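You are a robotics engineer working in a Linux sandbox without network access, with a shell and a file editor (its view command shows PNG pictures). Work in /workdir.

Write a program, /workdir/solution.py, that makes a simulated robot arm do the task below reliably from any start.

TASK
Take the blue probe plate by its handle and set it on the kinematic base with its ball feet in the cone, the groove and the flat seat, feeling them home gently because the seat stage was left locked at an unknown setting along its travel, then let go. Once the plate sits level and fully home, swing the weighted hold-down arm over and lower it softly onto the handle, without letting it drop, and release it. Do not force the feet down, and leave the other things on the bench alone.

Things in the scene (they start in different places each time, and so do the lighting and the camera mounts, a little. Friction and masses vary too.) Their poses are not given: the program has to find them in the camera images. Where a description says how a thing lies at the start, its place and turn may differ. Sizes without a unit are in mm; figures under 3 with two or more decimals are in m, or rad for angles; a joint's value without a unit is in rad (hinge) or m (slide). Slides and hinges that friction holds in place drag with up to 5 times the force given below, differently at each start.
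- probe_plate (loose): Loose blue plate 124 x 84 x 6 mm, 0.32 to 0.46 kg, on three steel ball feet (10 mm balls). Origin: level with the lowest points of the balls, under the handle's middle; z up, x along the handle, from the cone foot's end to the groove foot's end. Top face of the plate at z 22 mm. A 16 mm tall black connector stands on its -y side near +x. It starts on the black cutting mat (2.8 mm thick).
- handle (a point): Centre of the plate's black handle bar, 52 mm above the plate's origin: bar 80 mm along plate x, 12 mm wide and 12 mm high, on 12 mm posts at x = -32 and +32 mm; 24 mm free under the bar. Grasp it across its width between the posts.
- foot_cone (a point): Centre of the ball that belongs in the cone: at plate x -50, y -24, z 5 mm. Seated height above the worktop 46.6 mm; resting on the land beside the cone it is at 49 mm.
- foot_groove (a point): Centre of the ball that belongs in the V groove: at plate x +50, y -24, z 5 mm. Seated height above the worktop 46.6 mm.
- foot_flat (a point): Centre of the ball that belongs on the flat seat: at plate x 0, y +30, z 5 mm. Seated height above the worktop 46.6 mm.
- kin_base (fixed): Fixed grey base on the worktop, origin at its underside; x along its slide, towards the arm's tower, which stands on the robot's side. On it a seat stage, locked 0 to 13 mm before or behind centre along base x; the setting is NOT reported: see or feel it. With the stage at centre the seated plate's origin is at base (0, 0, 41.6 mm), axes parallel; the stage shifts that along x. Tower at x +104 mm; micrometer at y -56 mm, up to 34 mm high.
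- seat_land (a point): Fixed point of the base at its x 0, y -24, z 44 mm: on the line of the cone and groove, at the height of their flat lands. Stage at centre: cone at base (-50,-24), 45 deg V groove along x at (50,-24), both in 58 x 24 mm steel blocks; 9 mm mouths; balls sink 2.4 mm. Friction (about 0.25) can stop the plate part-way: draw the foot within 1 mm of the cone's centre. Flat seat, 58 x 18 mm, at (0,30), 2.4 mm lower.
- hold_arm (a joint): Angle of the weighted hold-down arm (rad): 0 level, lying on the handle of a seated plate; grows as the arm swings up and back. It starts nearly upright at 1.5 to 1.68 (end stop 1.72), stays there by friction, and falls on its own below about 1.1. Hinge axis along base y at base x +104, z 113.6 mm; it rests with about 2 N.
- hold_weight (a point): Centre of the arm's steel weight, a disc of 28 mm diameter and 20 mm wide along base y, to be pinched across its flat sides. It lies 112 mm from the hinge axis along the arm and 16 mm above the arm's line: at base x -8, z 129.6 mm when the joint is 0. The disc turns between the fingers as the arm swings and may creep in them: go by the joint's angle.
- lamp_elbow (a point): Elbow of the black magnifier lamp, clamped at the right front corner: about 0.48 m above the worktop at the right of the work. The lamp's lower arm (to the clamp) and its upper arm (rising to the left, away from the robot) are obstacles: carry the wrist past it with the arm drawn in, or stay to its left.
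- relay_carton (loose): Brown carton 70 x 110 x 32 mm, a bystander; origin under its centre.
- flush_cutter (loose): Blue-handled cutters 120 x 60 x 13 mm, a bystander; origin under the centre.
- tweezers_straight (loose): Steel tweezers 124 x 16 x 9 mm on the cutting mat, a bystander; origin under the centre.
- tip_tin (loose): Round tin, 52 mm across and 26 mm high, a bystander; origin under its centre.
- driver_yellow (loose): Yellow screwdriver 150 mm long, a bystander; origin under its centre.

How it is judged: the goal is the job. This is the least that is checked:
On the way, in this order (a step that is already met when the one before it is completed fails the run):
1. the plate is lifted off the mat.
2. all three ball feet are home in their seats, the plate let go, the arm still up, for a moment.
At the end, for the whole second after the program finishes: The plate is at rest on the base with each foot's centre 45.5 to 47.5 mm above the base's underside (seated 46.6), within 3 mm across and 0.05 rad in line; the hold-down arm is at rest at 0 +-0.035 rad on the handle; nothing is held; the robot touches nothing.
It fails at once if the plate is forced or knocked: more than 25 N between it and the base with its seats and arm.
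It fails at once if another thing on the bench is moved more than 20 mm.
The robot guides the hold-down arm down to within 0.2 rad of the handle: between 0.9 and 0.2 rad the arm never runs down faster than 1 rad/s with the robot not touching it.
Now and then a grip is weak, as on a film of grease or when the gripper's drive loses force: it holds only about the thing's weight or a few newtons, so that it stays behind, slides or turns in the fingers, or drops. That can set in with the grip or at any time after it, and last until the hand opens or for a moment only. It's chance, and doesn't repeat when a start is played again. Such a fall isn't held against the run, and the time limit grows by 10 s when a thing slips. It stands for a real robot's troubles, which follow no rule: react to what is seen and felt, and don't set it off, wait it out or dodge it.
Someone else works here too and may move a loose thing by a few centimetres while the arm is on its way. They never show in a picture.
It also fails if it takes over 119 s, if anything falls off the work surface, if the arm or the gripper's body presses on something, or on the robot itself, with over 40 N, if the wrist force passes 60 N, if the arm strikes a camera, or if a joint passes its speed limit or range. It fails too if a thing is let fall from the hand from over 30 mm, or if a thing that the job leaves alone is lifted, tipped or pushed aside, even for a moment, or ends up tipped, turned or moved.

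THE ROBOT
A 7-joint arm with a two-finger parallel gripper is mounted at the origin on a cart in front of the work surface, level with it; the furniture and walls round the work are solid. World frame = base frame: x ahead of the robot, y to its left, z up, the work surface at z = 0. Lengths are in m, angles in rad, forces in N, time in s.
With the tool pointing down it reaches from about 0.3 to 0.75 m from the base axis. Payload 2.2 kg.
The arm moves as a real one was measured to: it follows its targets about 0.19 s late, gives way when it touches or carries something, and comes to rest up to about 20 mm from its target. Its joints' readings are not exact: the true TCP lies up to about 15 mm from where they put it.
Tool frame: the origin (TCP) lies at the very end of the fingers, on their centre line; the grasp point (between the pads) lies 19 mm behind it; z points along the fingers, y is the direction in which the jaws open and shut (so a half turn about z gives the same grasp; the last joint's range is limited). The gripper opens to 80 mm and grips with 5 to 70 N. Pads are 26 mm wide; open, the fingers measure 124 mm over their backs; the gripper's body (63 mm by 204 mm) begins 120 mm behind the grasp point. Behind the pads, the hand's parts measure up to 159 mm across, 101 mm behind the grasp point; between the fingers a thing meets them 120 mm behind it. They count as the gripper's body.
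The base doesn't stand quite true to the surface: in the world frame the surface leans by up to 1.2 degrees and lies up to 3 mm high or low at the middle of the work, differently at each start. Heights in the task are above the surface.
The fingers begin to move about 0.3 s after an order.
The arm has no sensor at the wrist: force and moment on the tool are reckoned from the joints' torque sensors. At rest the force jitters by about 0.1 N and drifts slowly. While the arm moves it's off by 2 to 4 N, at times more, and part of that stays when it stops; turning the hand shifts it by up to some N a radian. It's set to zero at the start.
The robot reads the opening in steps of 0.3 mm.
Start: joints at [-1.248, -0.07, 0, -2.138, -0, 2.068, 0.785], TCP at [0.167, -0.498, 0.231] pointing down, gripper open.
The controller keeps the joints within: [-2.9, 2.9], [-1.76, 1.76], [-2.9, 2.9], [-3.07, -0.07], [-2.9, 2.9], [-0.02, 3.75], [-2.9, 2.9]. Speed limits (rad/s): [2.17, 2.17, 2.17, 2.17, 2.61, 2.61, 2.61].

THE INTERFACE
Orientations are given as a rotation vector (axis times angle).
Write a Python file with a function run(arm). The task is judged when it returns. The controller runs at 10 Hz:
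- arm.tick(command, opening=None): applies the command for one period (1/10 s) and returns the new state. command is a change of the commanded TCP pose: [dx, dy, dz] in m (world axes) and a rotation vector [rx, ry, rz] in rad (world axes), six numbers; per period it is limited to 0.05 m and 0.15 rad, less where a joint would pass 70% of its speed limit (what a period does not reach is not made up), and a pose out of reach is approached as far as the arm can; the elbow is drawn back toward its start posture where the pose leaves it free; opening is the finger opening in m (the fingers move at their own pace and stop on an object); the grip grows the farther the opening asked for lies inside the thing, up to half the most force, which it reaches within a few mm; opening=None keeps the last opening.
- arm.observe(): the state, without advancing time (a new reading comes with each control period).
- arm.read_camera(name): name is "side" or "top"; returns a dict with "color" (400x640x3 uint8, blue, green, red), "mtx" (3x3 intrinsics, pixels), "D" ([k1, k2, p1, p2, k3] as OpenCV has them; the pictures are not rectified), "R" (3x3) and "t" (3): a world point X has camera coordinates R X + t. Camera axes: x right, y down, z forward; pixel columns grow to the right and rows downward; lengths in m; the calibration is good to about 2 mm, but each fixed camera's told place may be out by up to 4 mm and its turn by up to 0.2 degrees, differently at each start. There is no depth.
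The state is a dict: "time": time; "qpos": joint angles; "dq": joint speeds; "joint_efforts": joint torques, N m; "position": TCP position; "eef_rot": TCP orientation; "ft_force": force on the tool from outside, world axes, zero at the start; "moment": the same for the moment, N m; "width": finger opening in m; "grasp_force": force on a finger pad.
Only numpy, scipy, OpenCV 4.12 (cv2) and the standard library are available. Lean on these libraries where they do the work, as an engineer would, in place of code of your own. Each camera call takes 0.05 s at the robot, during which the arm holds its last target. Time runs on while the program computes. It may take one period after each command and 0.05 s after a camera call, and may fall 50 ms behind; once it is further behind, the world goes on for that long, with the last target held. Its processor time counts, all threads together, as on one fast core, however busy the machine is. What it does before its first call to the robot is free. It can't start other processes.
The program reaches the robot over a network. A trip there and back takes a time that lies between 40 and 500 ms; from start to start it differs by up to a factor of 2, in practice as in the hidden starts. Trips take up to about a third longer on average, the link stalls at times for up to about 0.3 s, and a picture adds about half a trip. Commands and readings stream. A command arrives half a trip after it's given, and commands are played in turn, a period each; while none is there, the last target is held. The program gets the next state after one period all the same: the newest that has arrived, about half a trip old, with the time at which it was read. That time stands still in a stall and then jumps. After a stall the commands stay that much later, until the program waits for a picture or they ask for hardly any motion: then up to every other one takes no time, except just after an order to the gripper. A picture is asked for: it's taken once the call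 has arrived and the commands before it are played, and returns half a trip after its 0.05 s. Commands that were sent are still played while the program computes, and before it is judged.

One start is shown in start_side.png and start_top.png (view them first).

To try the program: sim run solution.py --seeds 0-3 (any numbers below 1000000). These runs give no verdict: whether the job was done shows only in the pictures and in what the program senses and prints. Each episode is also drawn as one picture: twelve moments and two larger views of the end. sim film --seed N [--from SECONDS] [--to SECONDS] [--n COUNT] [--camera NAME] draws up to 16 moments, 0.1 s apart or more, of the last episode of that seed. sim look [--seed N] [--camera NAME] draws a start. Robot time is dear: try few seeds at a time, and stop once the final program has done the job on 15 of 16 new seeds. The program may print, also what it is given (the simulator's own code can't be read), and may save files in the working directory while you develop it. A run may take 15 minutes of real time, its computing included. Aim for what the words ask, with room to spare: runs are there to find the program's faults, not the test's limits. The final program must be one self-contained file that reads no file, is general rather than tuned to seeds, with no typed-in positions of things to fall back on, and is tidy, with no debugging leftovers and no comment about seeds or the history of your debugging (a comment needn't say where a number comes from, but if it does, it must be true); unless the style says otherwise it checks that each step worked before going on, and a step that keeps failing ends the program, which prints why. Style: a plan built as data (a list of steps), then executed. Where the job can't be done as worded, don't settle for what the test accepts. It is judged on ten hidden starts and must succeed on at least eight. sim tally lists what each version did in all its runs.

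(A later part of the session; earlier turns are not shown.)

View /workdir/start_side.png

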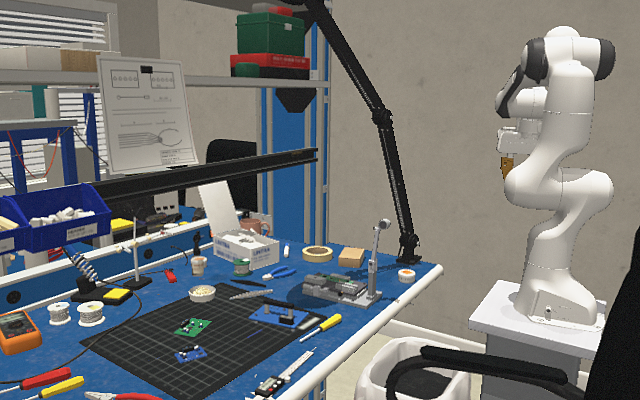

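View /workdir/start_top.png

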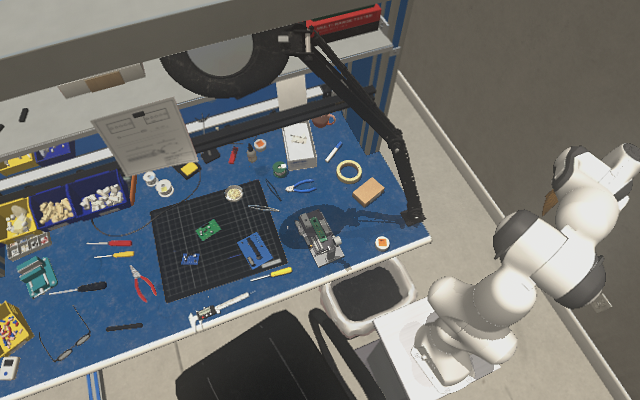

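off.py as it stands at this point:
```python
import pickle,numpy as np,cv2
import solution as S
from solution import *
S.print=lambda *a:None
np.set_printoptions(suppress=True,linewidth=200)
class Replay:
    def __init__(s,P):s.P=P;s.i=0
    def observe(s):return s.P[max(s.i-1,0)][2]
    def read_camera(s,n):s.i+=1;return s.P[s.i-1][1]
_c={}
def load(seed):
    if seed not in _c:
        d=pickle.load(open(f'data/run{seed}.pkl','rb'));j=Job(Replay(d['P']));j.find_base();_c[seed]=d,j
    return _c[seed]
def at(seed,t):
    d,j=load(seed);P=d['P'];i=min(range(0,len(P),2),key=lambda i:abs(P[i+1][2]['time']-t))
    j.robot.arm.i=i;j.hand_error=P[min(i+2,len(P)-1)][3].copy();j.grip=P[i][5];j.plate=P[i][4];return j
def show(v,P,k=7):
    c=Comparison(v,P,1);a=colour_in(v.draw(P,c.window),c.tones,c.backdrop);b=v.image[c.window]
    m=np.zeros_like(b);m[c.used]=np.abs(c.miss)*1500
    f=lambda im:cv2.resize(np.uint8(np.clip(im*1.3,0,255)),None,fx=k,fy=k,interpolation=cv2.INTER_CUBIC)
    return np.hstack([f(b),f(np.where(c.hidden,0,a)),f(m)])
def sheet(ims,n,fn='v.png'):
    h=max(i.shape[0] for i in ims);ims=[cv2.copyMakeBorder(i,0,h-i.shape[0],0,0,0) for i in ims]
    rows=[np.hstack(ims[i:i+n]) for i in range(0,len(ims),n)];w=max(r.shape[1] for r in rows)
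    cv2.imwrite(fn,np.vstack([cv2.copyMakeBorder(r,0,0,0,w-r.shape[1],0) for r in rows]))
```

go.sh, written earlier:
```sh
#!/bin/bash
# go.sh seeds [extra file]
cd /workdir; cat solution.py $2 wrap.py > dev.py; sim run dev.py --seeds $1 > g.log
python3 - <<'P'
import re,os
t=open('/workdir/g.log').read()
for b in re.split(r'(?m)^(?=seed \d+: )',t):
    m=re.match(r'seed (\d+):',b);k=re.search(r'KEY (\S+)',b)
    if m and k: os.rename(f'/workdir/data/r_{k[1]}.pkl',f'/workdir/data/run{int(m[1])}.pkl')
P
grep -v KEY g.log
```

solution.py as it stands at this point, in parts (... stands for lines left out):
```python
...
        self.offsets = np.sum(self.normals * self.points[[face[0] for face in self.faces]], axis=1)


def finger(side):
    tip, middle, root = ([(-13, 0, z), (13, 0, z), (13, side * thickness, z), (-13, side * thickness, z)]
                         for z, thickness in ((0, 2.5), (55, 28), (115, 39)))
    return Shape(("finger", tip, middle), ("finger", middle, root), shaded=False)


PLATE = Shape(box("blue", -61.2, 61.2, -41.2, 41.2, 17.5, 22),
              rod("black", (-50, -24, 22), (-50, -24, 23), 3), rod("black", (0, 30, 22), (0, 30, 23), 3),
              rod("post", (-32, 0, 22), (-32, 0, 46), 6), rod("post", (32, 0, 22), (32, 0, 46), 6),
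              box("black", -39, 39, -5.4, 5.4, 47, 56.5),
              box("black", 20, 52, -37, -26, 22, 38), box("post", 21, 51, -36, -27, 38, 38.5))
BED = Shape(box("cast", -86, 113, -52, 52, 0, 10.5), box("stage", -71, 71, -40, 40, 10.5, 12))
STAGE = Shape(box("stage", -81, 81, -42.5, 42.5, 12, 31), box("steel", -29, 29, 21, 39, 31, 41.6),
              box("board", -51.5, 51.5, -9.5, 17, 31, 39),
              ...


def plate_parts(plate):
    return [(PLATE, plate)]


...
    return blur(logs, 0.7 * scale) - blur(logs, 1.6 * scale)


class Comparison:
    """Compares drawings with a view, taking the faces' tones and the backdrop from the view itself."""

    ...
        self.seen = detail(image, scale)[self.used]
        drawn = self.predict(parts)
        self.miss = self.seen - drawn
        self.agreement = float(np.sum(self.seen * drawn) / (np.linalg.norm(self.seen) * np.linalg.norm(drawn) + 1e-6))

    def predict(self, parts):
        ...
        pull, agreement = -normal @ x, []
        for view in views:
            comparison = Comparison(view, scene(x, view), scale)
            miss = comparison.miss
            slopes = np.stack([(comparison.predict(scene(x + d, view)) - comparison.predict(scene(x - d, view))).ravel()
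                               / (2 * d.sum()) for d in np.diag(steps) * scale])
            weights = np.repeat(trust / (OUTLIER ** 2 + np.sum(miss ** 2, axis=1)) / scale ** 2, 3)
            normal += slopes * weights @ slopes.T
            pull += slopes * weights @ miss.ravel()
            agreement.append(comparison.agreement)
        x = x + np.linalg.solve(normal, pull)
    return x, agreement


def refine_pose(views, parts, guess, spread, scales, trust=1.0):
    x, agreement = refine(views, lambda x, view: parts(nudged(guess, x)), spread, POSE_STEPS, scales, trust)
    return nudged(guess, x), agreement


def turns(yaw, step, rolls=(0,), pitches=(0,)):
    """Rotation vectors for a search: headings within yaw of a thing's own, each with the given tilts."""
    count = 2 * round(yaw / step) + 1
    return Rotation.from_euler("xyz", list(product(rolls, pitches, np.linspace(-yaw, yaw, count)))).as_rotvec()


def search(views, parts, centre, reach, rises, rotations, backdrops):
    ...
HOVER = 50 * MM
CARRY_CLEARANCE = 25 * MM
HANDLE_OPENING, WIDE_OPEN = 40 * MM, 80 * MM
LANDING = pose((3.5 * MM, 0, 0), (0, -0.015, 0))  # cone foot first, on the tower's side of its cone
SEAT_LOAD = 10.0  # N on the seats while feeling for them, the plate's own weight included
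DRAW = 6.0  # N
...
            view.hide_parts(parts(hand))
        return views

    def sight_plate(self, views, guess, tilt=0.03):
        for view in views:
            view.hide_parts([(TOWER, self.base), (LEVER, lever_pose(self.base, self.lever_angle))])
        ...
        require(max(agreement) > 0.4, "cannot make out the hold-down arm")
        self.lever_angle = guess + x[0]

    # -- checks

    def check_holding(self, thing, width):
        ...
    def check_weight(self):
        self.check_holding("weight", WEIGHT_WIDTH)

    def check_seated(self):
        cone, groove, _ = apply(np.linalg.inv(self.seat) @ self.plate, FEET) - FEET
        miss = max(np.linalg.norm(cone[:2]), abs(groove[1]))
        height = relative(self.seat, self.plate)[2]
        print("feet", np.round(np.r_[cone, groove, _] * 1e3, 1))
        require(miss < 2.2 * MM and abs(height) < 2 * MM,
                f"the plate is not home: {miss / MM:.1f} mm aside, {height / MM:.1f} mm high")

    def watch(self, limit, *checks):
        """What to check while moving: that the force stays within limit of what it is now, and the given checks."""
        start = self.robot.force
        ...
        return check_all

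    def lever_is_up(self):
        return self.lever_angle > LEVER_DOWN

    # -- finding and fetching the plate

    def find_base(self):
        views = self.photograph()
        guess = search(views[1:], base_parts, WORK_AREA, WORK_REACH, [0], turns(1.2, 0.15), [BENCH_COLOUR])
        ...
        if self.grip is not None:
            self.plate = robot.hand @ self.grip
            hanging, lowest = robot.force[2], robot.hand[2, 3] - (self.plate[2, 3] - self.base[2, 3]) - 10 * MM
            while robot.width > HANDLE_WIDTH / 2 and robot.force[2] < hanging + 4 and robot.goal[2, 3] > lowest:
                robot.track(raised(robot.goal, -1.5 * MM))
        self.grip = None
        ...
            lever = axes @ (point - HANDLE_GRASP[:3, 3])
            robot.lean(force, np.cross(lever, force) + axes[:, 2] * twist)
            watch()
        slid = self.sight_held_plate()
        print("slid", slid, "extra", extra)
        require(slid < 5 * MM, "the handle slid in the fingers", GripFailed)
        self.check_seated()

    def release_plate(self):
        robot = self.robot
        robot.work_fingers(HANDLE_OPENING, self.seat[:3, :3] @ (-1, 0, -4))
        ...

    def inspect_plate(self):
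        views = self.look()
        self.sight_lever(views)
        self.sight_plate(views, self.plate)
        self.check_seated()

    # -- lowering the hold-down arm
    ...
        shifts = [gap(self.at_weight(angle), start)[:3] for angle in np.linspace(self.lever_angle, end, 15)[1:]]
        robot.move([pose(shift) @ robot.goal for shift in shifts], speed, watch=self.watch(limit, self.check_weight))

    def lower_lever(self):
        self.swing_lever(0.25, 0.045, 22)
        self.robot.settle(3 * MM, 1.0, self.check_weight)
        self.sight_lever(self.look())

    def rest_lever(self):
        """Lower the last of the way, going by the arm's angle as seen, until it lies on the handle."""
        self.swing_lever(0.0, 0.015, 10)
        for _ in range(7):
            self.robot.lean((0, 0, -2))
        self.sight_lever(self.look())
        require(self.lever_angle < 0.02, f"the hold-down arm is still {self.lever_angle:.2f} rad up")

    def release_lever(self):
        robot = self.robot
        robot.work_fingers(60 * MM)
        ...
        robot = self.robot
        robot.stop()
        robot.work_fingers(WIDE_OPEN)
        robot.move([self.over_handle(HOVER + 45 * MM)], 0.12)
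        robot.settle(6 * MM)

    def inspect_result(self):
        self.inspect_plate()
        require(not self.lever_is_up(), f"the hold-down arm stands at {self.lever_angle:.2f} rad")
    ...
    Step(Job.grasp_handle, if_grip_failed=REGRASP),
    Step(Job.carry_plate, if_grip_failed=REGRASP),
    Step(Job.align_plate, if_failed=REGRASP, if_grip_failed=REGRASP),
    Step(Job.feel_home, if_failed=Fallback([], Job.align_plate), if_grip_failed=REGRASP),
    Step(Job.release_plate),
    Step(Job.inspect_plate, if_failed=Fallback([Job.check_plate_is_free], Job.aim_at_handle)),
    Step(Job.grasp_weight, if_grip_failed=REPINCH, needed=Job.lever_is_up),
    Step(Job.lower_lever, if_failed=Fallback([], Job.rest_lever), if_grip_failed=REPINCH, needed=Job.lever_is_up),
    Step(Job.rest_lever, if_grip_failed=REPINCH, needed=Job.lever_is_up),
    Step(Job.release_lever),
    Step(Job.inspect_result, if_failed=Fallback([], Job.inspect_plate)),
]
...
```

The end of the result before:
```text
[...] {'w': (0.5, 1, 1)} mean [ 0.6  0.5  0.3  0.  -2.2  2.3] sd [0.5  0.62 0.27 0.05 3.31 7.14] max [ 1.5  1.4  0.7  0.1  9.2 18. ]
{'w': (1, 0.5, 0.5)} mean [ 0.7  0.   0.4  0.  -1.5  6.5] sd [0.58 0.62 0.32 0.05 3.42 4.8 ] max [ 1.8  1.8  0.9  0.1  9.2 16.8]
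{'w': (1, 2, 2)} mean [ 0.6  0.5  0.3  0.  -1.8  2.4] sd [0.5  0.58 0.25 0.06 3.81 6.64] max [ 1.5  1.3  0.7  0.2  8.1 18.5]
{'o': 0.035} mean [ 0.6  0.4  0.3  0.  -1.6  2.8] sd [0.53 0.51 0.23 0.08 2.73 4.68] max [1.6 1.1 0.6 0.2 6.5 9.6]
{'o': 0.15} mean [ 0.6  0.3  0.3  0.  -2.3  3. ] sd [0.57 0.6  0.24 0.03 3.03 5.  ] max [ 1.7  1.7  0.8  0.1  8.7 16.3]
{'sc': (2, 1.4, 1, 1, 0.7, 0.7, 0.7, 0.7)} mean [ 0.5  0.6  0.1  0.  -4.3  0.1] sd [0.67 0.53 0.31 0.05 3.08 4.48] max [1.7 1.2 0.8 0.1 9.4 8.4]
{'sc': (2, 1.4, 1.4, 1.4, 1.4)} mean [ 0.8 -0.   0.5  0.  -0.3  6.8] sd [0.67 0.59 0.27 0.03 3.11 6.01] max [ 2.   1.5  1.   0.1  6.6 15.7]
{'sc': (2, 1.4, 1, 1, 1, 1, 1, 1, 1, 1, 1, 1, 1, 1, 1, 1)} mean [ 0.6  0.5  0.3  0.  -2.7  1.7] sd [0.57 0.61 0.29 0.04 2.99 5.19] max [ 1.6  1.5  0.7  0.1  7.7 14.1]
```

```bash
cd /workdir; cat > m6.py <<'E'
from off import *
from multiprocessing import Pool
D=dict(w0=13,w1=13,w2=13,t0=2.5,t1=18,t2=32,t3=39,z1=30,z2=70,z3=115,i0=0,i3=0)
def fing(D,s):
    globals().update(D)
    ring=lambda w,i,t,z:[(-w,s*i,z),(w,s*i,z),(w,s*t,z),(-w,s*t,z)]
    r=[ring(w,i0+(i3-i0)*z/z3,t,z) for w,t,z in((w0,t0,0),(w1,t1,z1),(w2,t2,z2),(w2,t3,z3))]
    return Shape(*[('finger',a,b) for a,b in zip(r,r[1:])],shaded=False)
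def fp(F,T,w): return [(F[0],T@pose((0,w/2,0))),(F[1],T@pose((0,-w/2,0)))]
items=[]
for seed in range(6):
    d,j=load(seed)
    for i in range(2,len(d['P']),2):
        s=d['P'][i+1][2]
        if s['width']>.07 and seed>0:
            j=at(seed,s['time']);V=j.photograph();items.append((seed,s['time'],V,j.robot.hand,s['width'],j.hand_error))
sp=np.array([.01]*3+[.015]*3)
def work(a):
    k,D,x=a;_,_,V,T,wd,_=items[k];F=fing(D,1),fing(D,-1);T1=nudged(T,x)
    dx,ag=refine(V,lambda x,v:fp(F,nudged(T1,x),wd),sp,POSE_STEPS,[1,1]);x=gap(nudged(T1,dx),T);H=0;g=0
    alt=[[(fing({**D,k:D[k]+e},1),fing({**D,k:D[k]+e},-1)) for e in(.8,-.8)] for k in D]
    for v in V:
        P=lambda F,x:fp(F,nudged(T,x),wd)
        c=Comparison(v,P(F,x),1);r=c.miss
        J=[(c.predict(P(F,x+d))-c.predict(P(F,x-d)))/(2*d.sum()) for d in np.diag(POSE_STEPS)]+[(c.predict(P(a,x))-c.predict(P(b,x)))/1.6 for a,b in alt]
        J=np.stack(J,-1);w=1/(.07**2+(r**2).sum(1));Jw=(J*w[:,None,None]).reshape(-1,J.shape[-1]);H=H+Jw.T@J.reshape(Jw.shape);g=g+Jw.T@r.ravel()
    n=6;A=H[:n,:n]+np.diag(1/sp**2);B=H[:n,n:]
    return x,ag,H[n:,n:]-B.T@np.linalg.solve(A,B),g[n:]-B.T@np.linalg.solve(A,g[:n])
if __name__=='__main__':
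    xs=[it[5] for it in items]
    with Pool(4) as p:
      for it in range(14):
        R=p.map(work,[(k,D,x) for k,x in enumerate(xs)]);xs=[r[0] for r in R]
        d=np.linalg.solve(sum(r[2] for r in R)+np.eye(len(D))*.2,sum(r[3] for r in R));D={k:D[k]+np.clip(1.3*e,-2,2) for k,e in zip(D,d)}
    print({k:round(float(v),1) for k,v in D.items()});F=fing(D,1),fing(D,-1)
    for it,r in zip(items,R):print(it[0],round(it[1]),(it[5]*1e3).round(1),(r[0]*1e3).round(1),np.round(r[1],2))
    sheet([show(v,fp(F,nudged(items[k][3],xs[k]),items[k][4]),5) for k in(0,1,4,5) for v in items[k][2]],2)
E
OMP_NUM_THREADS=1 python3 m6.py
cat > t2.py <<'E'
from off import *
for seed,t,true in [(0,60.6,1.66),(1,37,1.57),(2,44.8,1.62),(2,60,.04),(2,62.2,0),(2,66.8,0),(3,40.2,1.58),(3,53.6,.25),(3,57.5,.01),(3,61.1,0),(4,52,1.57),(5,41.6,1.58),(5,55.1,.24),(5,59.2,.03),(5,63.4,0)]:
    j=at(seed,t);V=j.look();A=np.arange(0,1.73,.05);sc=[]
    for a in A:
        P=[(LEVER,lever_pose(j.base,a))];cs=[Comparison(v,P,1.4) for v in V]
        sc.append([cs[0].agreement,sum(np.sum(c.seen**2)-np.sum(c.miss**2) for c in cs), sum(np.sum(np.log(1+(c.seen**2).sum(1)/.07**2)-np.log(1+(c.miss**2).sum(1)/.07**2)) for c in cs),cs[0].agreement+cs[1].agreement])
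    sc=np.array(sc);far=np.abs(A-true)>.15
    print(seed,t,true,A[sc.argmax(0)].round(2),(sc[far].max(0)/sc[~far].max(0)).round(2))
E
python3 t2.py
```

View /workdir/v.png

```text
{'w0': 12.7, 'w1': 12.4, 'w2': 12.7, 't0': 1.8, 't1': 18.9, 't2': 36.6, 't3': 38.9, 'z1': 31.8, 'z2': 82.4, 'z3': 120.8, 'i0': -0.1, 'i3': -0.1}
1 6 [-8.3  7.5 -0.3  4.9 13.6 10.1] [-8.6  6.7 -3.3  5.9 20.3 17.2] [0.86 0.87]
1 37 [-10.3  10.   -3.    1.7  18.5  14.9] [-9.4  8.  -5.  20.6 42.  20.6] [0.87 0.96]
2 6 [-5.6  1.9 -2.9  4.  14.   0.8] [-5.6 -0.5 -7.4  1.5 21.3  8.8] [0.83 0.69]
2 45 [-3.   5.2 -5.9  0.6 20.9  4.7] [-0.6  1.2 -9.5  4.2 27.9 23.7] [0.85 0.87]
2 48 [-3.3  3.4 -5.   1.4 20.   5.9] [ -1.3   0.3  -6.  -42.8 -12.3  12.6] [0.78 0.78]
3 6 [-10.2   2.5   2.    2.4  14.2  -3.9] [-10.8   1.3  -2.5  15.   31.3   6.6] [0.85 0.8 ]
3 40 [-10.2   4.7  -3.5   1.1  19.7   1.6] [-7.9  0.7 -6.6 13.2 31.8 13.7] [0.9  0.91]
3 44 [-8.8  1.9 -2.5  0.7 21.   5.2] [-8.1 -0.1 -4.1 -3.1 24.9 16. ] [0.89 0.9 ]
3 61 [-9.4  3.2 -4.4  0.3 21.6  5.9] [-7.2 -0.2 -7.6 -4.5 20.   6.8] [0.89 0.9 ]
4 7 [-3.6  2.6 -2.4 -0.9 16.2 20. ] [-4.2  1.4 -5.6 -1.6 31.4 36.6] [0.89 0.91]
4 47 [-4.4  1.9 -4.4 -2.4 24.8 20.7] [-4.7  1.7 -5.  -6.9 29.4 28.4] [0.89 0.84]
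5 7 [-6.9  0.5 -1.3  0.2 14.2 28.7] [-7.4 -0.1 -4.2  6.  28.5 41.7] [0.85 0.95]
5 42 [-9.  -0.3 -6.6 -0.7 18.  17.5] [-9.5 -0.2 -7.3  9.6 25.6  8. ] [0.91 0.91]
5 45 [-9.5 -0.5 -5.2 -1.  19.2 14.9] [ -9.   -1.6  -5.4 -19.6   9.4  11.1] [0.78 0.89]
5 63 [-9.9 -0.1 -5.6 -1.4 20.  14.3] [-7.4 -1.  -9.4  5.1 18.5 11.2] [0.84 0.93]
0 60.6 1.66 [1.7  1.7  1.65 1.7 ] [0.76 0.85 0.8  0.86]
1 37 1.57 [1.6 0.  1.6 1.6] [0.99 1.08 0.46 0.83]
2 44.8 1.62 [1.65 1.65 1.65 1.65] [0.76 0.65 0.65 0.75]
2 60 0.04 [0.05 0.05 0.05 0.05] [0.73 0.69 0.68 0.87]
2 62.2 0 [0. 0. 0. 0.] [0.77 0.7  0.7  0.89]
2 66.8 0 [0. 0. 0. 0.] [0.72 0.67 0.66 0.86]
3 40.2 1.58 [1.6 1.6 1.6 1.6] [0.81 0.48 0.48 0.81]
3 53.6 0.25 [0.25 0.25 0.25 0.25] [0.96 0.75 0.72 0.92]
3 57.5 0.01 [0.05 0.05 0.   0.05] [0.94 0.6  0.61 0.83]
3 61.1 0 [0. 0. 0. 0.] [0.92 0.51 0.56 0.86]
4 52 1.57 [1.6  1.55 1.55 1.6 ] [0.95 0.96 0.83 0.95]
5 41.6 1.58 [1.6  0.05 1.6  1.6 ] [0.89 1.11 0.7  0.89]
5 55.1 0.24 [0.25 0.2  0.25 0.25] [0.98 0.9  0.81 0.89]
5 59.2 0.03 [0.05 0.05 0.05 0.05] [0.88 0.69 0.64 0.86]
5 63.4 0 [0. 0. 0. 0.] [0.93 0.65 0.61 0.89]
```

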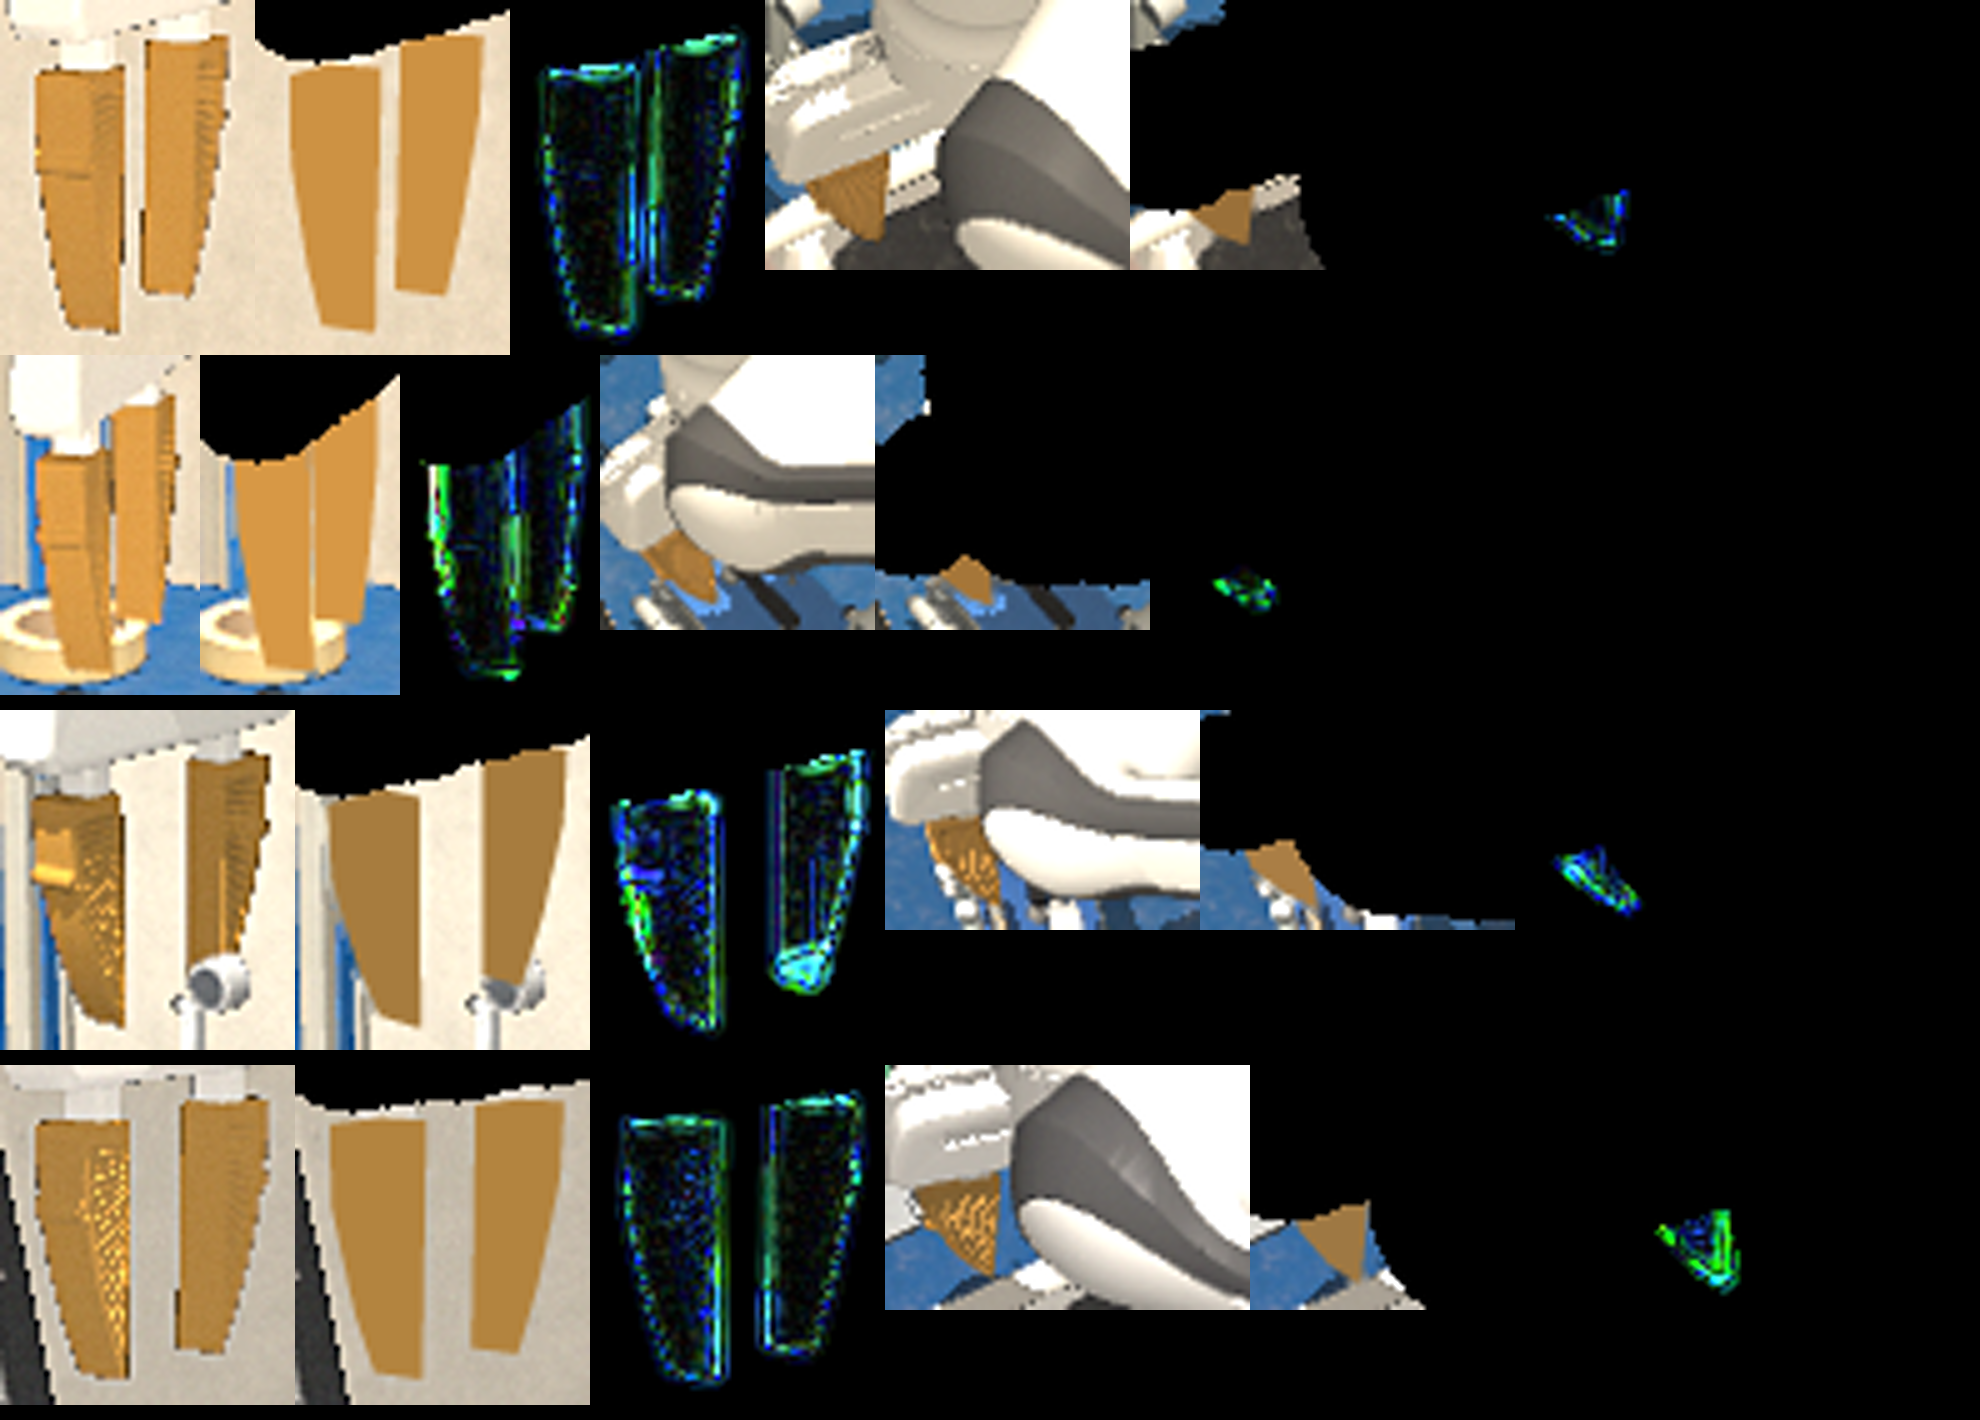

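```bash
cd /workdir; cat > ed.py <<'E'
s=open('/workdir/solution.py').read()
def rep(a,b):
    global s
    assert s.count(a)==1,(s.count(a),a); s=s.replace(a,b)
def between(a,b,new):
    global s
    assert s.count(a)==1,(s.count(a),a)
    i=s.index(a);j=s.index(b,i) if b else len(s); s=s[:i]+new+s[j:]
def save(): open('/workdir/solution.py','w').write(s)
E
python3 - <<'E'
from ed import *
between("def finger(side):","PLATE = Shape",'''def finger(side):
    rings = [[(-12.6, 0, z), (12.6, 0, z), (12.6, side * thickness, z), (-12.6, side * thickness, z)]
             for z, thickness in ((0, 2), (32, 19), (82, 36.5), (121, 39))]
    return Shape(*[("finger", low, high) for low, high in zip(rings, rings[1:])], shaded=False)


''')
rep("BED = Shape(","PLATE_OFFSET = pose((0.5 * MM, 0.4 * MM, 0.25 * MM))  # takes out the mean error of fits to seated plates\nBED = Shape(")
rep("return [(PLATE, plate)]","return [(PLATE, plate @ PLATE_OFFSET)]")
rep('''        self.agreement = float(''','''        self.evidence = float(np.sum(np.log(unexplained(self.seen) / unexplained(self.miss))))
        self.agreement = float(''')
rep('''class Comparison:''','''def unexplained(miss):
    return OUTLIER ** 2 + np.sum(miss ** 2, axis=1)


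class Comparison:''')
rep('''            miss = comparison.miss
''','')
rep("trust / (OUTLIER ** 2 + np.sum(miss ** 2, axis=1)) / scale","trust / unexplained(comparison.miss) / scale")
rep("weights @ miss.ravel()","weights @ comparison.miss.ravel()")
between("def refine_pose","def turns",'''def refine_pose(views, parts, guess, spread, scales, trust=1.0):
    """Fit a pose; spread is along and about the thing's own axes."""
    def moved(x):
        return guess @ pose(x[:3], x[3:])

    x, agreement = refine(views, lambda x, view: parts(moved(x)), spread, POSE_STEPS, scales, trust)
    return moved(x), agreement


''')
between("    def sight_plate(","    # -- checks",'''    def sight_plate(self, views, guess, tilt=0.03, roll_like=None):
        """Fit the plate. Its roll shows poorly, so it is taken from the pose roll_like where that is known to match."""
        for view in views:
            view.hide_parts([(TOWER, self.base), (LEVER, lever_pose(self.base, self.lever_angle))])
        spread = [0.01, 0.01, 0.01, tilt, tilt, 0.1]
        if roll_like is not None:
            guess = guess @ pose(HANDLE, (relative(guess, roll_like)[3], 0, 0)) @ pose(-HANDLE)
            spread[3] = 0.0003
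        plate, agreement = refine_pose(views, plate_parts, guess, spread, (2, 2, 1.4, 1.4, 1, 1, 1, 1))
        print("plate", np.round(relative(self.seat, plate) * 1e3, 1), np.round(agreement, 2))
        require(max(agreement) > 0.65, "cannot make out the plate")
        self.plate = plate

    def sight_held_plate(self, resting=False):
        """Measure how the plate lies in the hand; returns how far the handle has slid since the last time."""
        views, expected = self.look(), self.robot.hand @ self.grip
        guess = search(views, plate_parts, expected, 9 * MM, np.arange(-15, 13, 3) * MM,
                       turns(0, 1, pitches=np.arange(-0.3, 0.31, 0.1)), [BENCH_COLOUR])
        self.sight_plate(views, guess, 0.1, roll_like=self.seat if resting else self.seen_hand())
        print("in hand", np.round(relative(self.seen_hand(), self.plate) * 1e3, 1))
        # A plate that hangs askew from its handle is levelled by the seats, not by tilting the hand after it.
        roll, pitch = relative(self.seen_hand(), self.plate)[3:5]
        level = pose(HANDLE, (-roll, np.clip(pitch, -0.03, 0.03) - pitch, 0)) @ pose(-HANDLE)
        self.grip = np.linalg.inv(self.robot.hand) @ self.plate @ level
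        return np.linalg.norm(apply(self.plate, HANDLE) - apply(expected, HANDLE))

    def sight_lever(self, views, angles):
        """Fit the hold-down arm's angle, starting from the likeliest of the given ones."""
        def parts(angle):
            return [(LEVER, lever_pose(self.base, angle))]

        guess = max(angles, key=lambda angle: sum(Comparison(view, parts(angle), 1.4).evidence for view in views))
        x, agreement = refine(views, lambda x, view: parts(guess + x[0]), [0.1], [0.01], (1.4, 1.4, 1, 1))
        print("lever", round(guess + x[0], 3), np.round(agreement, 2))
        require(max(agreement) > 0.5, "cannot make out the hold-down arm")
        self.lever_angle = guess + x[0]

''')
between("    def check_seated","    def watch(",'''    def check_seated(self):
        cone, groove, _ = apply(np.linalg.inv(self.seat) @ self.plate, FEET) - FEET
        aside, high = max(*np.abs(cone[:2]), abs(groove[1])), max(cone[2], groove[2])
        print("feet", np.round(np.r_[cone, groove] * 1e3, 1))
        require(aside < 2.2 * MM and high < 1.1 * MM,
                f"the plate is not home: a foot is {aside / MM:.1f} mm aside, {high / MM:.1f} mm high")

''')
rep("        return self.lever_angle > LEVER_DOWN\n","""        return self.lever_angle > LEVER_DOWN

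    def is_pinching(self):
        return self.robot.width < WEIGHT_WIDTH + 5 * MM
""")
rep("pose((3.5 * MM, 0, 0), (0, -0.015","pose((3 * MM, 0, 0), (0, -0.015")
rep("robot.force[2] < hanging + 4 ","robot.force[2] < hanging + 5 ")
rep("        slid = self.sight_held_plate()\n","        slid = self.sight_held_plate(resting=True)\n")
rep("    def release_plate(self):",'''    def lift_off_seats(self):
        self.robot.move([self.landing(12 * MM)], 0.03)
        self.robot.settle(3 * MM)

    def release_plate(self):''')
rep('''        self.sight_lever(views)
        self.sight_plate(views, self.plate)
''','''        self.sight_lever(views, [self.lever_angle])
        self.sight_plate(views, self.plate, roll_like=self.seat)
''')
between("    def lower_lever","    def release_lever",'''    def lower_lever(self):
        self.swing_lever(0.25, 0.045, 22)
        self.robot.settle(3 * MM, 1.0, self.check_weight)
        self.sight_lever(self.look(), np.arange(0, 0.6, 0.05))

    def rest_lever(self):
        """Lower the last of the way, going by the arm's angle as seen, until it lies on the handle."""
        self.swing_lever(-0.025, 0.015, 10)
        for _ in range(7):
            self.robot.lean((0, 0, -3))
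        self.sight_lever(self.look(), np.arange(0, 0.3, 0.05))
        require(self.lever_angle < 0.025, f"the hold-down arm is still {self.lever_angle:.2f} rad up")

''')
rep('''        robot.move([self.over_handle(HOVER + 45 * MM)], 0.12)
        robot.settle(6 * MM)
''','''        robot.move([self.over_handle(HOVER + 45 * MM)], 0.12)
        robot.settle(6 * MM)
        self.sight_lever(self.look(), np.r_[0, 0.05, np.arange(0.9, 1.73, 0.05)])
''')
rep("if_failed=Fallback([], Job.align_plate)","if_failed=Fallback([Job.lift_off_seats], Job.align_plate)")
rep("if_failed=Fallback([], Job.rest_lever), if_grip_failed=REPINCH, needed=Job.lever_is_up)","if_failed=REPINCH, if_grip_failed=REPINCH, needed=Job.lever_is_up)")
rep("Step(Job.rest_lever, if_grip_failed=REPINCH, needed=Job.lever_is_up),\n    Step(Job.release_lever),","Step(Job.rest_lever, if_grip_failed=REPINCH, needed=Job.is_pinching),\n    Step(Job.release_lever, needed=Job.is_pinching),")
save()
E
cat > brief.sh <<'E'
grep -vE "KEY|drawn| hand \[| base \[|-- (find_base|swing|go_over|find_plate$|aim|grasp|carry|release|lower|rest|align|inspect|feel)|press$" /workdir/g.log
E
./go.sh 1,4,6,7 >/dev/null; bash brief.sh
```

```text
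seed 1: ran (58.53 s, 2.98 s of it while the program computed)
  peaks (forces smoothed over 0.04 s; joint_speed as a share of its limit): {'wrist_N': 8.56, 'joint_speed': 0.5}
  printed:
    6.7 plate [ -32.6 -139.1  -38.6   16.4   -5.3 -118.6] [0.87 0.87]
    11.1 plate [ -32.5 -139.1  -38.8   10.1   -9.  -121.3] [0.89 0.86]
    14.0 grasp 0.00957 34.99942123889923
    18.9 plate [-1.8 -0.9 24.7  2.8 -3.   3.2] [0.86 0.93]
    22.3 plate [  3.4  -0.3  10.6   0.1 -13.5  -2.6] [0.82 0.93]
    32.2 plate [-0.5  0.8 -0.7  0.  -6.5 -5.1] [0.86 0.95]
    32.2 slid 0.0007273337263771906 extra 2.094432479847694
    32.2 feet [-0.6  1.1 -1.  -0.6  0.6 -0.4]
    36.5 lever 1.575 [0.83 0.9 ]
    36.6 plate [-0.5  0.5 -0.6 -0.  -6.  -3.2] [0.82 0.93]
    36.6 feet [-0.6  0.6 -0.9 -0.6  0.3 -0.3]
    44.1 grasp 0.01827 22.2789403796196
    49.2 lever 0.256 [0.93 0.92]
    53.3 lever -0.019 [0.89 0.9 ]
    57.0 lever -0.018 [0.84 0.88]
    57.1 plate [-0.4  0.6 -0.7 -0.  -4.8 -3.9] [0.8  0.91]
    57.1 feet [-0.6  0.8 -0.9 -0.6  0.4 -0.4]
    57.1 Done: the plate is seated and the hold-down arm rests on its handle.
seed 4: ran (65.01 s, 2.95 s of it while the program computed)
  peaks (forces smoothed over 0.04 s; joint_speed as a share of its limit): {'wrist_N': 10.78, 'joint_speed': 0.52}
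  printed:
    8.0 plate [  76.9 -217.2  -38.3   11.    -7.2  223.4] [0.89 0.89]
    12.4 plate [  77.  -217.5  -38.4    3.3   -9.1  223.4] [0.88 0.83]
    16.9 grasp 0.00957 34.99170362949371
    23.6 plate [  0.   -0.8  25.8  -2.1   2.5 -23.9] [0.86 0.87]
    26.6 plate [  3.4  -0.3  10.1   0.4 -15.9  15.7] [0.86 0.87]
    36.8 plate [ 1.   0.6  0.1  0.  -7.4 -6.8] [0.84 0.89]
    36.8 slid 0.0008783251730192498 extra 5.0
    36.8 feet [ 0.8  1.  -0.3  0.8  0.3  0.4]
    41.4 lever 1.575 [0.83 0.84]
    41.5 plate [ 0.5 -0.3  0.2  0.  -9.   0.1] [0.86 0.89]
    41.5 feet [ 0.4 -0.3 -0.3  0.4 -0.3  0.6]
    49.2 grasp 0.01827 22.27636009454727
    54.6 lever 0.271 [0.86 0.9 ]
    58.9 lever -0.019 [0.75 0.9 ]
    63.5 lever -0.017 [0.79 0.88]
    63.6 plate [ 0.   0.1 -0.1  0.  -4.4  2.8] [0.85 0.82]
    63.6 feet [ 0.1 -0.1 -0.3  0.1  0.2  0.1]
    63.6 Done: the plate is seated and the hold-down arm rests on its handle.
seed 6: stopped at 129.01 s: out of time (129.01 s, 5.28 s of it while the program computed)
  peaks (forces smoothed over 0.04 s; joint_speed as a share of its limit): {'wrist_N': 10.23, 'joint_speed': 0.51}
  printed:
    7.3 plate [  31.8 -191.4  -38.7    2.     2.1  424.7] [0.92 0.89]
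    13.2 plate [  31.9 -192.1  -38.8  -11.     2.9  431.4] [0.92 0.91]
    16.8 grasp 0.00841 35.000001043081284
    23.9 plate [ 2.8  2.6 29.   2.  -7.3  8.4] [0.91 0.88]
    26.8 plate [ 1.5  0.2  9.   0.6 -2.9  8.9] [0.89 0.87]
    37.8 plate [ 0.4 -0.4  0.5 -0.  14.3  6.8] [0.87 0.88]
    37.8 slid 0.004058885806762944 extra 4.3036806858060865
    37.8 feet [ 0.7 -0.7  1.2  0.7 -0.  -0.2]
    37.8 feel_home failed: the plate is not home: a foot is 0.7 mm aside, 1.2 mm high
    37.8 -- lift_off_seats
    40.3 plate [  0.9  -0.6  12.5   0.3   5.7 -29. ] [0.89 0.85]
    43.6 plate [ 3.   0.8 10.6  0.9  0.5  1.2] [0.85 0.87]
    54.1 plate [-0.1 -0.6  0.3 -0.1 10.6 10.3] [0.87 0.85]
    54.1 slid 0.0007750303223876818 extra 1.9627033112719232
    54.1 feet [ 0.2 -1.1  0.8  0.2 -0.1 -0.3]
    58.9 lever 1.615 [0.88 0.88]
    59.0 plate [ 0.1 -1.   0.5  0.  15.8 17.1] [0.87 0.85]
    59.0 feet [ 0.6 -1.8  1.3  0.5 -0.1 -0.3]
    59.0 inspect_plate failed: the plate is not home: a foot is 1.8 mm aside, 1.3 mm high
    59.0 -- check_plate_is_free
    60.2 plate [-0.1 -0.4  0.6 13.8 16.9 16.7] [0.87 0.85]
    63.5 grasp 0.00841 34.99612167477608
    67.6 plate [  0.6   2.   26.4  -1.1 -25.1 -14.6] [0.88 0.88]
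    71.4 plate [ 4.1 -1.9  9.4 -1.2 -6.8  8.2] [0.86 0.85]
    82.7 plate [ 0.1  2.2  1.1 -0.2 -8.1 19.8] [0.86 0.87]
    82.7 slid 0.0007241135308754309 extra 1.0461672857810163
    82.7 feet [0.6 1.2 0.7 0.6 3.2 1.5]
    82.7 feel_home failed: the plate is not home: a foot is 3.2 mm aside, 1.5 mm high
    82.7 -- lift_off_seats
    85.3 plate [  2.5   1.9  11.6   0.5 -25.2 -24.3] [0.86 0.88]
    88.6 plate [  4.4  -2.6  10.3  -5.6 -13.8   7.2] [0.86 0.85]
    99.9 plate [-0.  -0.3  0.7 -0.1  5.4 21.7] [0.88 0.86]
    99.9 slid 0.0007300462204991645 extra 2.2811655191744857
    99.9 feet [ 0.5 -1.4  1.   0.5  0.8  0.5]
    104.4 lever 1.615 [0.88 0.88]
    104.5 plate [ 0.1 -0.8  0.4 -0.1 15.8 15.7] [0.87 0.85]
    104.5 feet [ 0.5 -1.6  1.1  0.5 -0.  -0.4]
    104.5 inspect_plate failed: the plate is not home: a foot is 1.6 mm aside, 1.1 mm high
    104.5 -- check_plate_is_free
    105.7 plate [-0.   0.1  0.5 18.8 14.9 17.4] [0.86 0.85]
    109.3 grasp 0.00841 34.99605059623718
    113.3 plate [  0.4   2.5  25.8   0.7 -20.2 -16.3] [0.88 0.89]
    116.6 plate [  4.1  -0.5  10.3  -2.6 -12.4  -1.4] [0.84 0.88]
    127.6 plate [-0.1 -0.7  0.6 -0.1 10.3 12.7] [0.87 0.86]
    127.6 slid 0.001243002933264086 extra -0.3195471248432442
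    127.6 feet [ 0.3 -1.3  1.2  0.2 -0.   0.1]
    127.6 feel_home failed: the plate is not home: a foot is 1.3 mm aside, 1.2 mm high
    127.6 -- lift_off_seats
seed 7: ran (89.34 s, 3.98 s of it while the program computed)
  peaks (forces smoothed over 0.04 s; joint_speed as a share of its limit): {'wrist_N': 8.39, 'joint_speed': 0.5}
  printed:
    6.8 plate [  35.9 -198.7  -39.4    6.7   -9.3 -194.2] [0.86 0.9 ]
    11.2 plate [  35.  -199.2  -39.3   -0.3    3.7 -185.3] [0.86 0.86]
    15.8 grasp 0.00957 34.9919718503952
    22.2 plate [  2.   -6.8  29.3 -15.2  -7.9   3. ] [0.85 0.86]
    25.5 plate [  2.2   0.4   6.4  -0.4 -54.6   5.9] [0.74 0.88]
    36.0 plate [ 1.2  1.  -0.2  0.5  4.2 -9. ] [0.86 0.87]
    36.0 slid 0.0018354377384070257 extra 0.6003480394924489
    36.0 feet [ 1.   1.5 -0.   1.   0.6 -0.4]
    40.2 lever 1.656 [0.86 0.82]
    40.4 plate [ 0.7  0.3  0.5  0.1 20.7  4.2] [0.88 0.9 ]
    40.4 feet [ 0.9  0.1  1.6  0.9  0.5 -0.5]
    40.4 inspect_plate failed: the plate is not home: a foot is 0.9 mm aside, 1.6 mm high
    40.4 -- check_plate_is_free
    41.3 plate [ 0.9  0.2  0.5 -2.  18.7  1.7] [0.88 0.9 ]
    44.7 grasp 0.00957 34.97372657060623
    48.6 plate [  4.5   2.4  22.    5.5 -90.2 -14.7] [0.76 0.89]
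    51.9 plate [  5.    0.5  11.9  -0.6 -30.7  -7. ] [0.77 0.89]
    62.2 plate [-0.7  0.1 -0.1 -0.1  8.9 10.7] [0.89 0.88]
    62.2 slid 0.0019503127461007698 extra 0.7553440950333197
    62.2 feet [-0.4 -0.5  0.4 -0.4  0.6 -0.5]
    66.5 lever 1.658 [0.86 0.8 ]
    66.6 plate [-0.8  0.1 -0.1 -0.   7.2  2.5] [0.9  0.91]
    66.6 feet [-0.7  0.   0.3 -0.7  0.3 -0.5]
    74.3 grasp 0.01827 22.28766292333603
    80.1 lever 0.247 [0.87 0.92]
    84.1 lever -0.009 [0.78 0.91]
    87.8 lever -0.009 [0.81 0.88]
    87.9 plate [-0.9  0.2  0.   0.  10.   5.2] [0.9  0.88]
    87.9 feet [-0.7 -0.   0.5 -0.7  0.5 -0.5]
    87.9 Done: the plate is seated and the hold-down arm rests on its handle.
4 run
```

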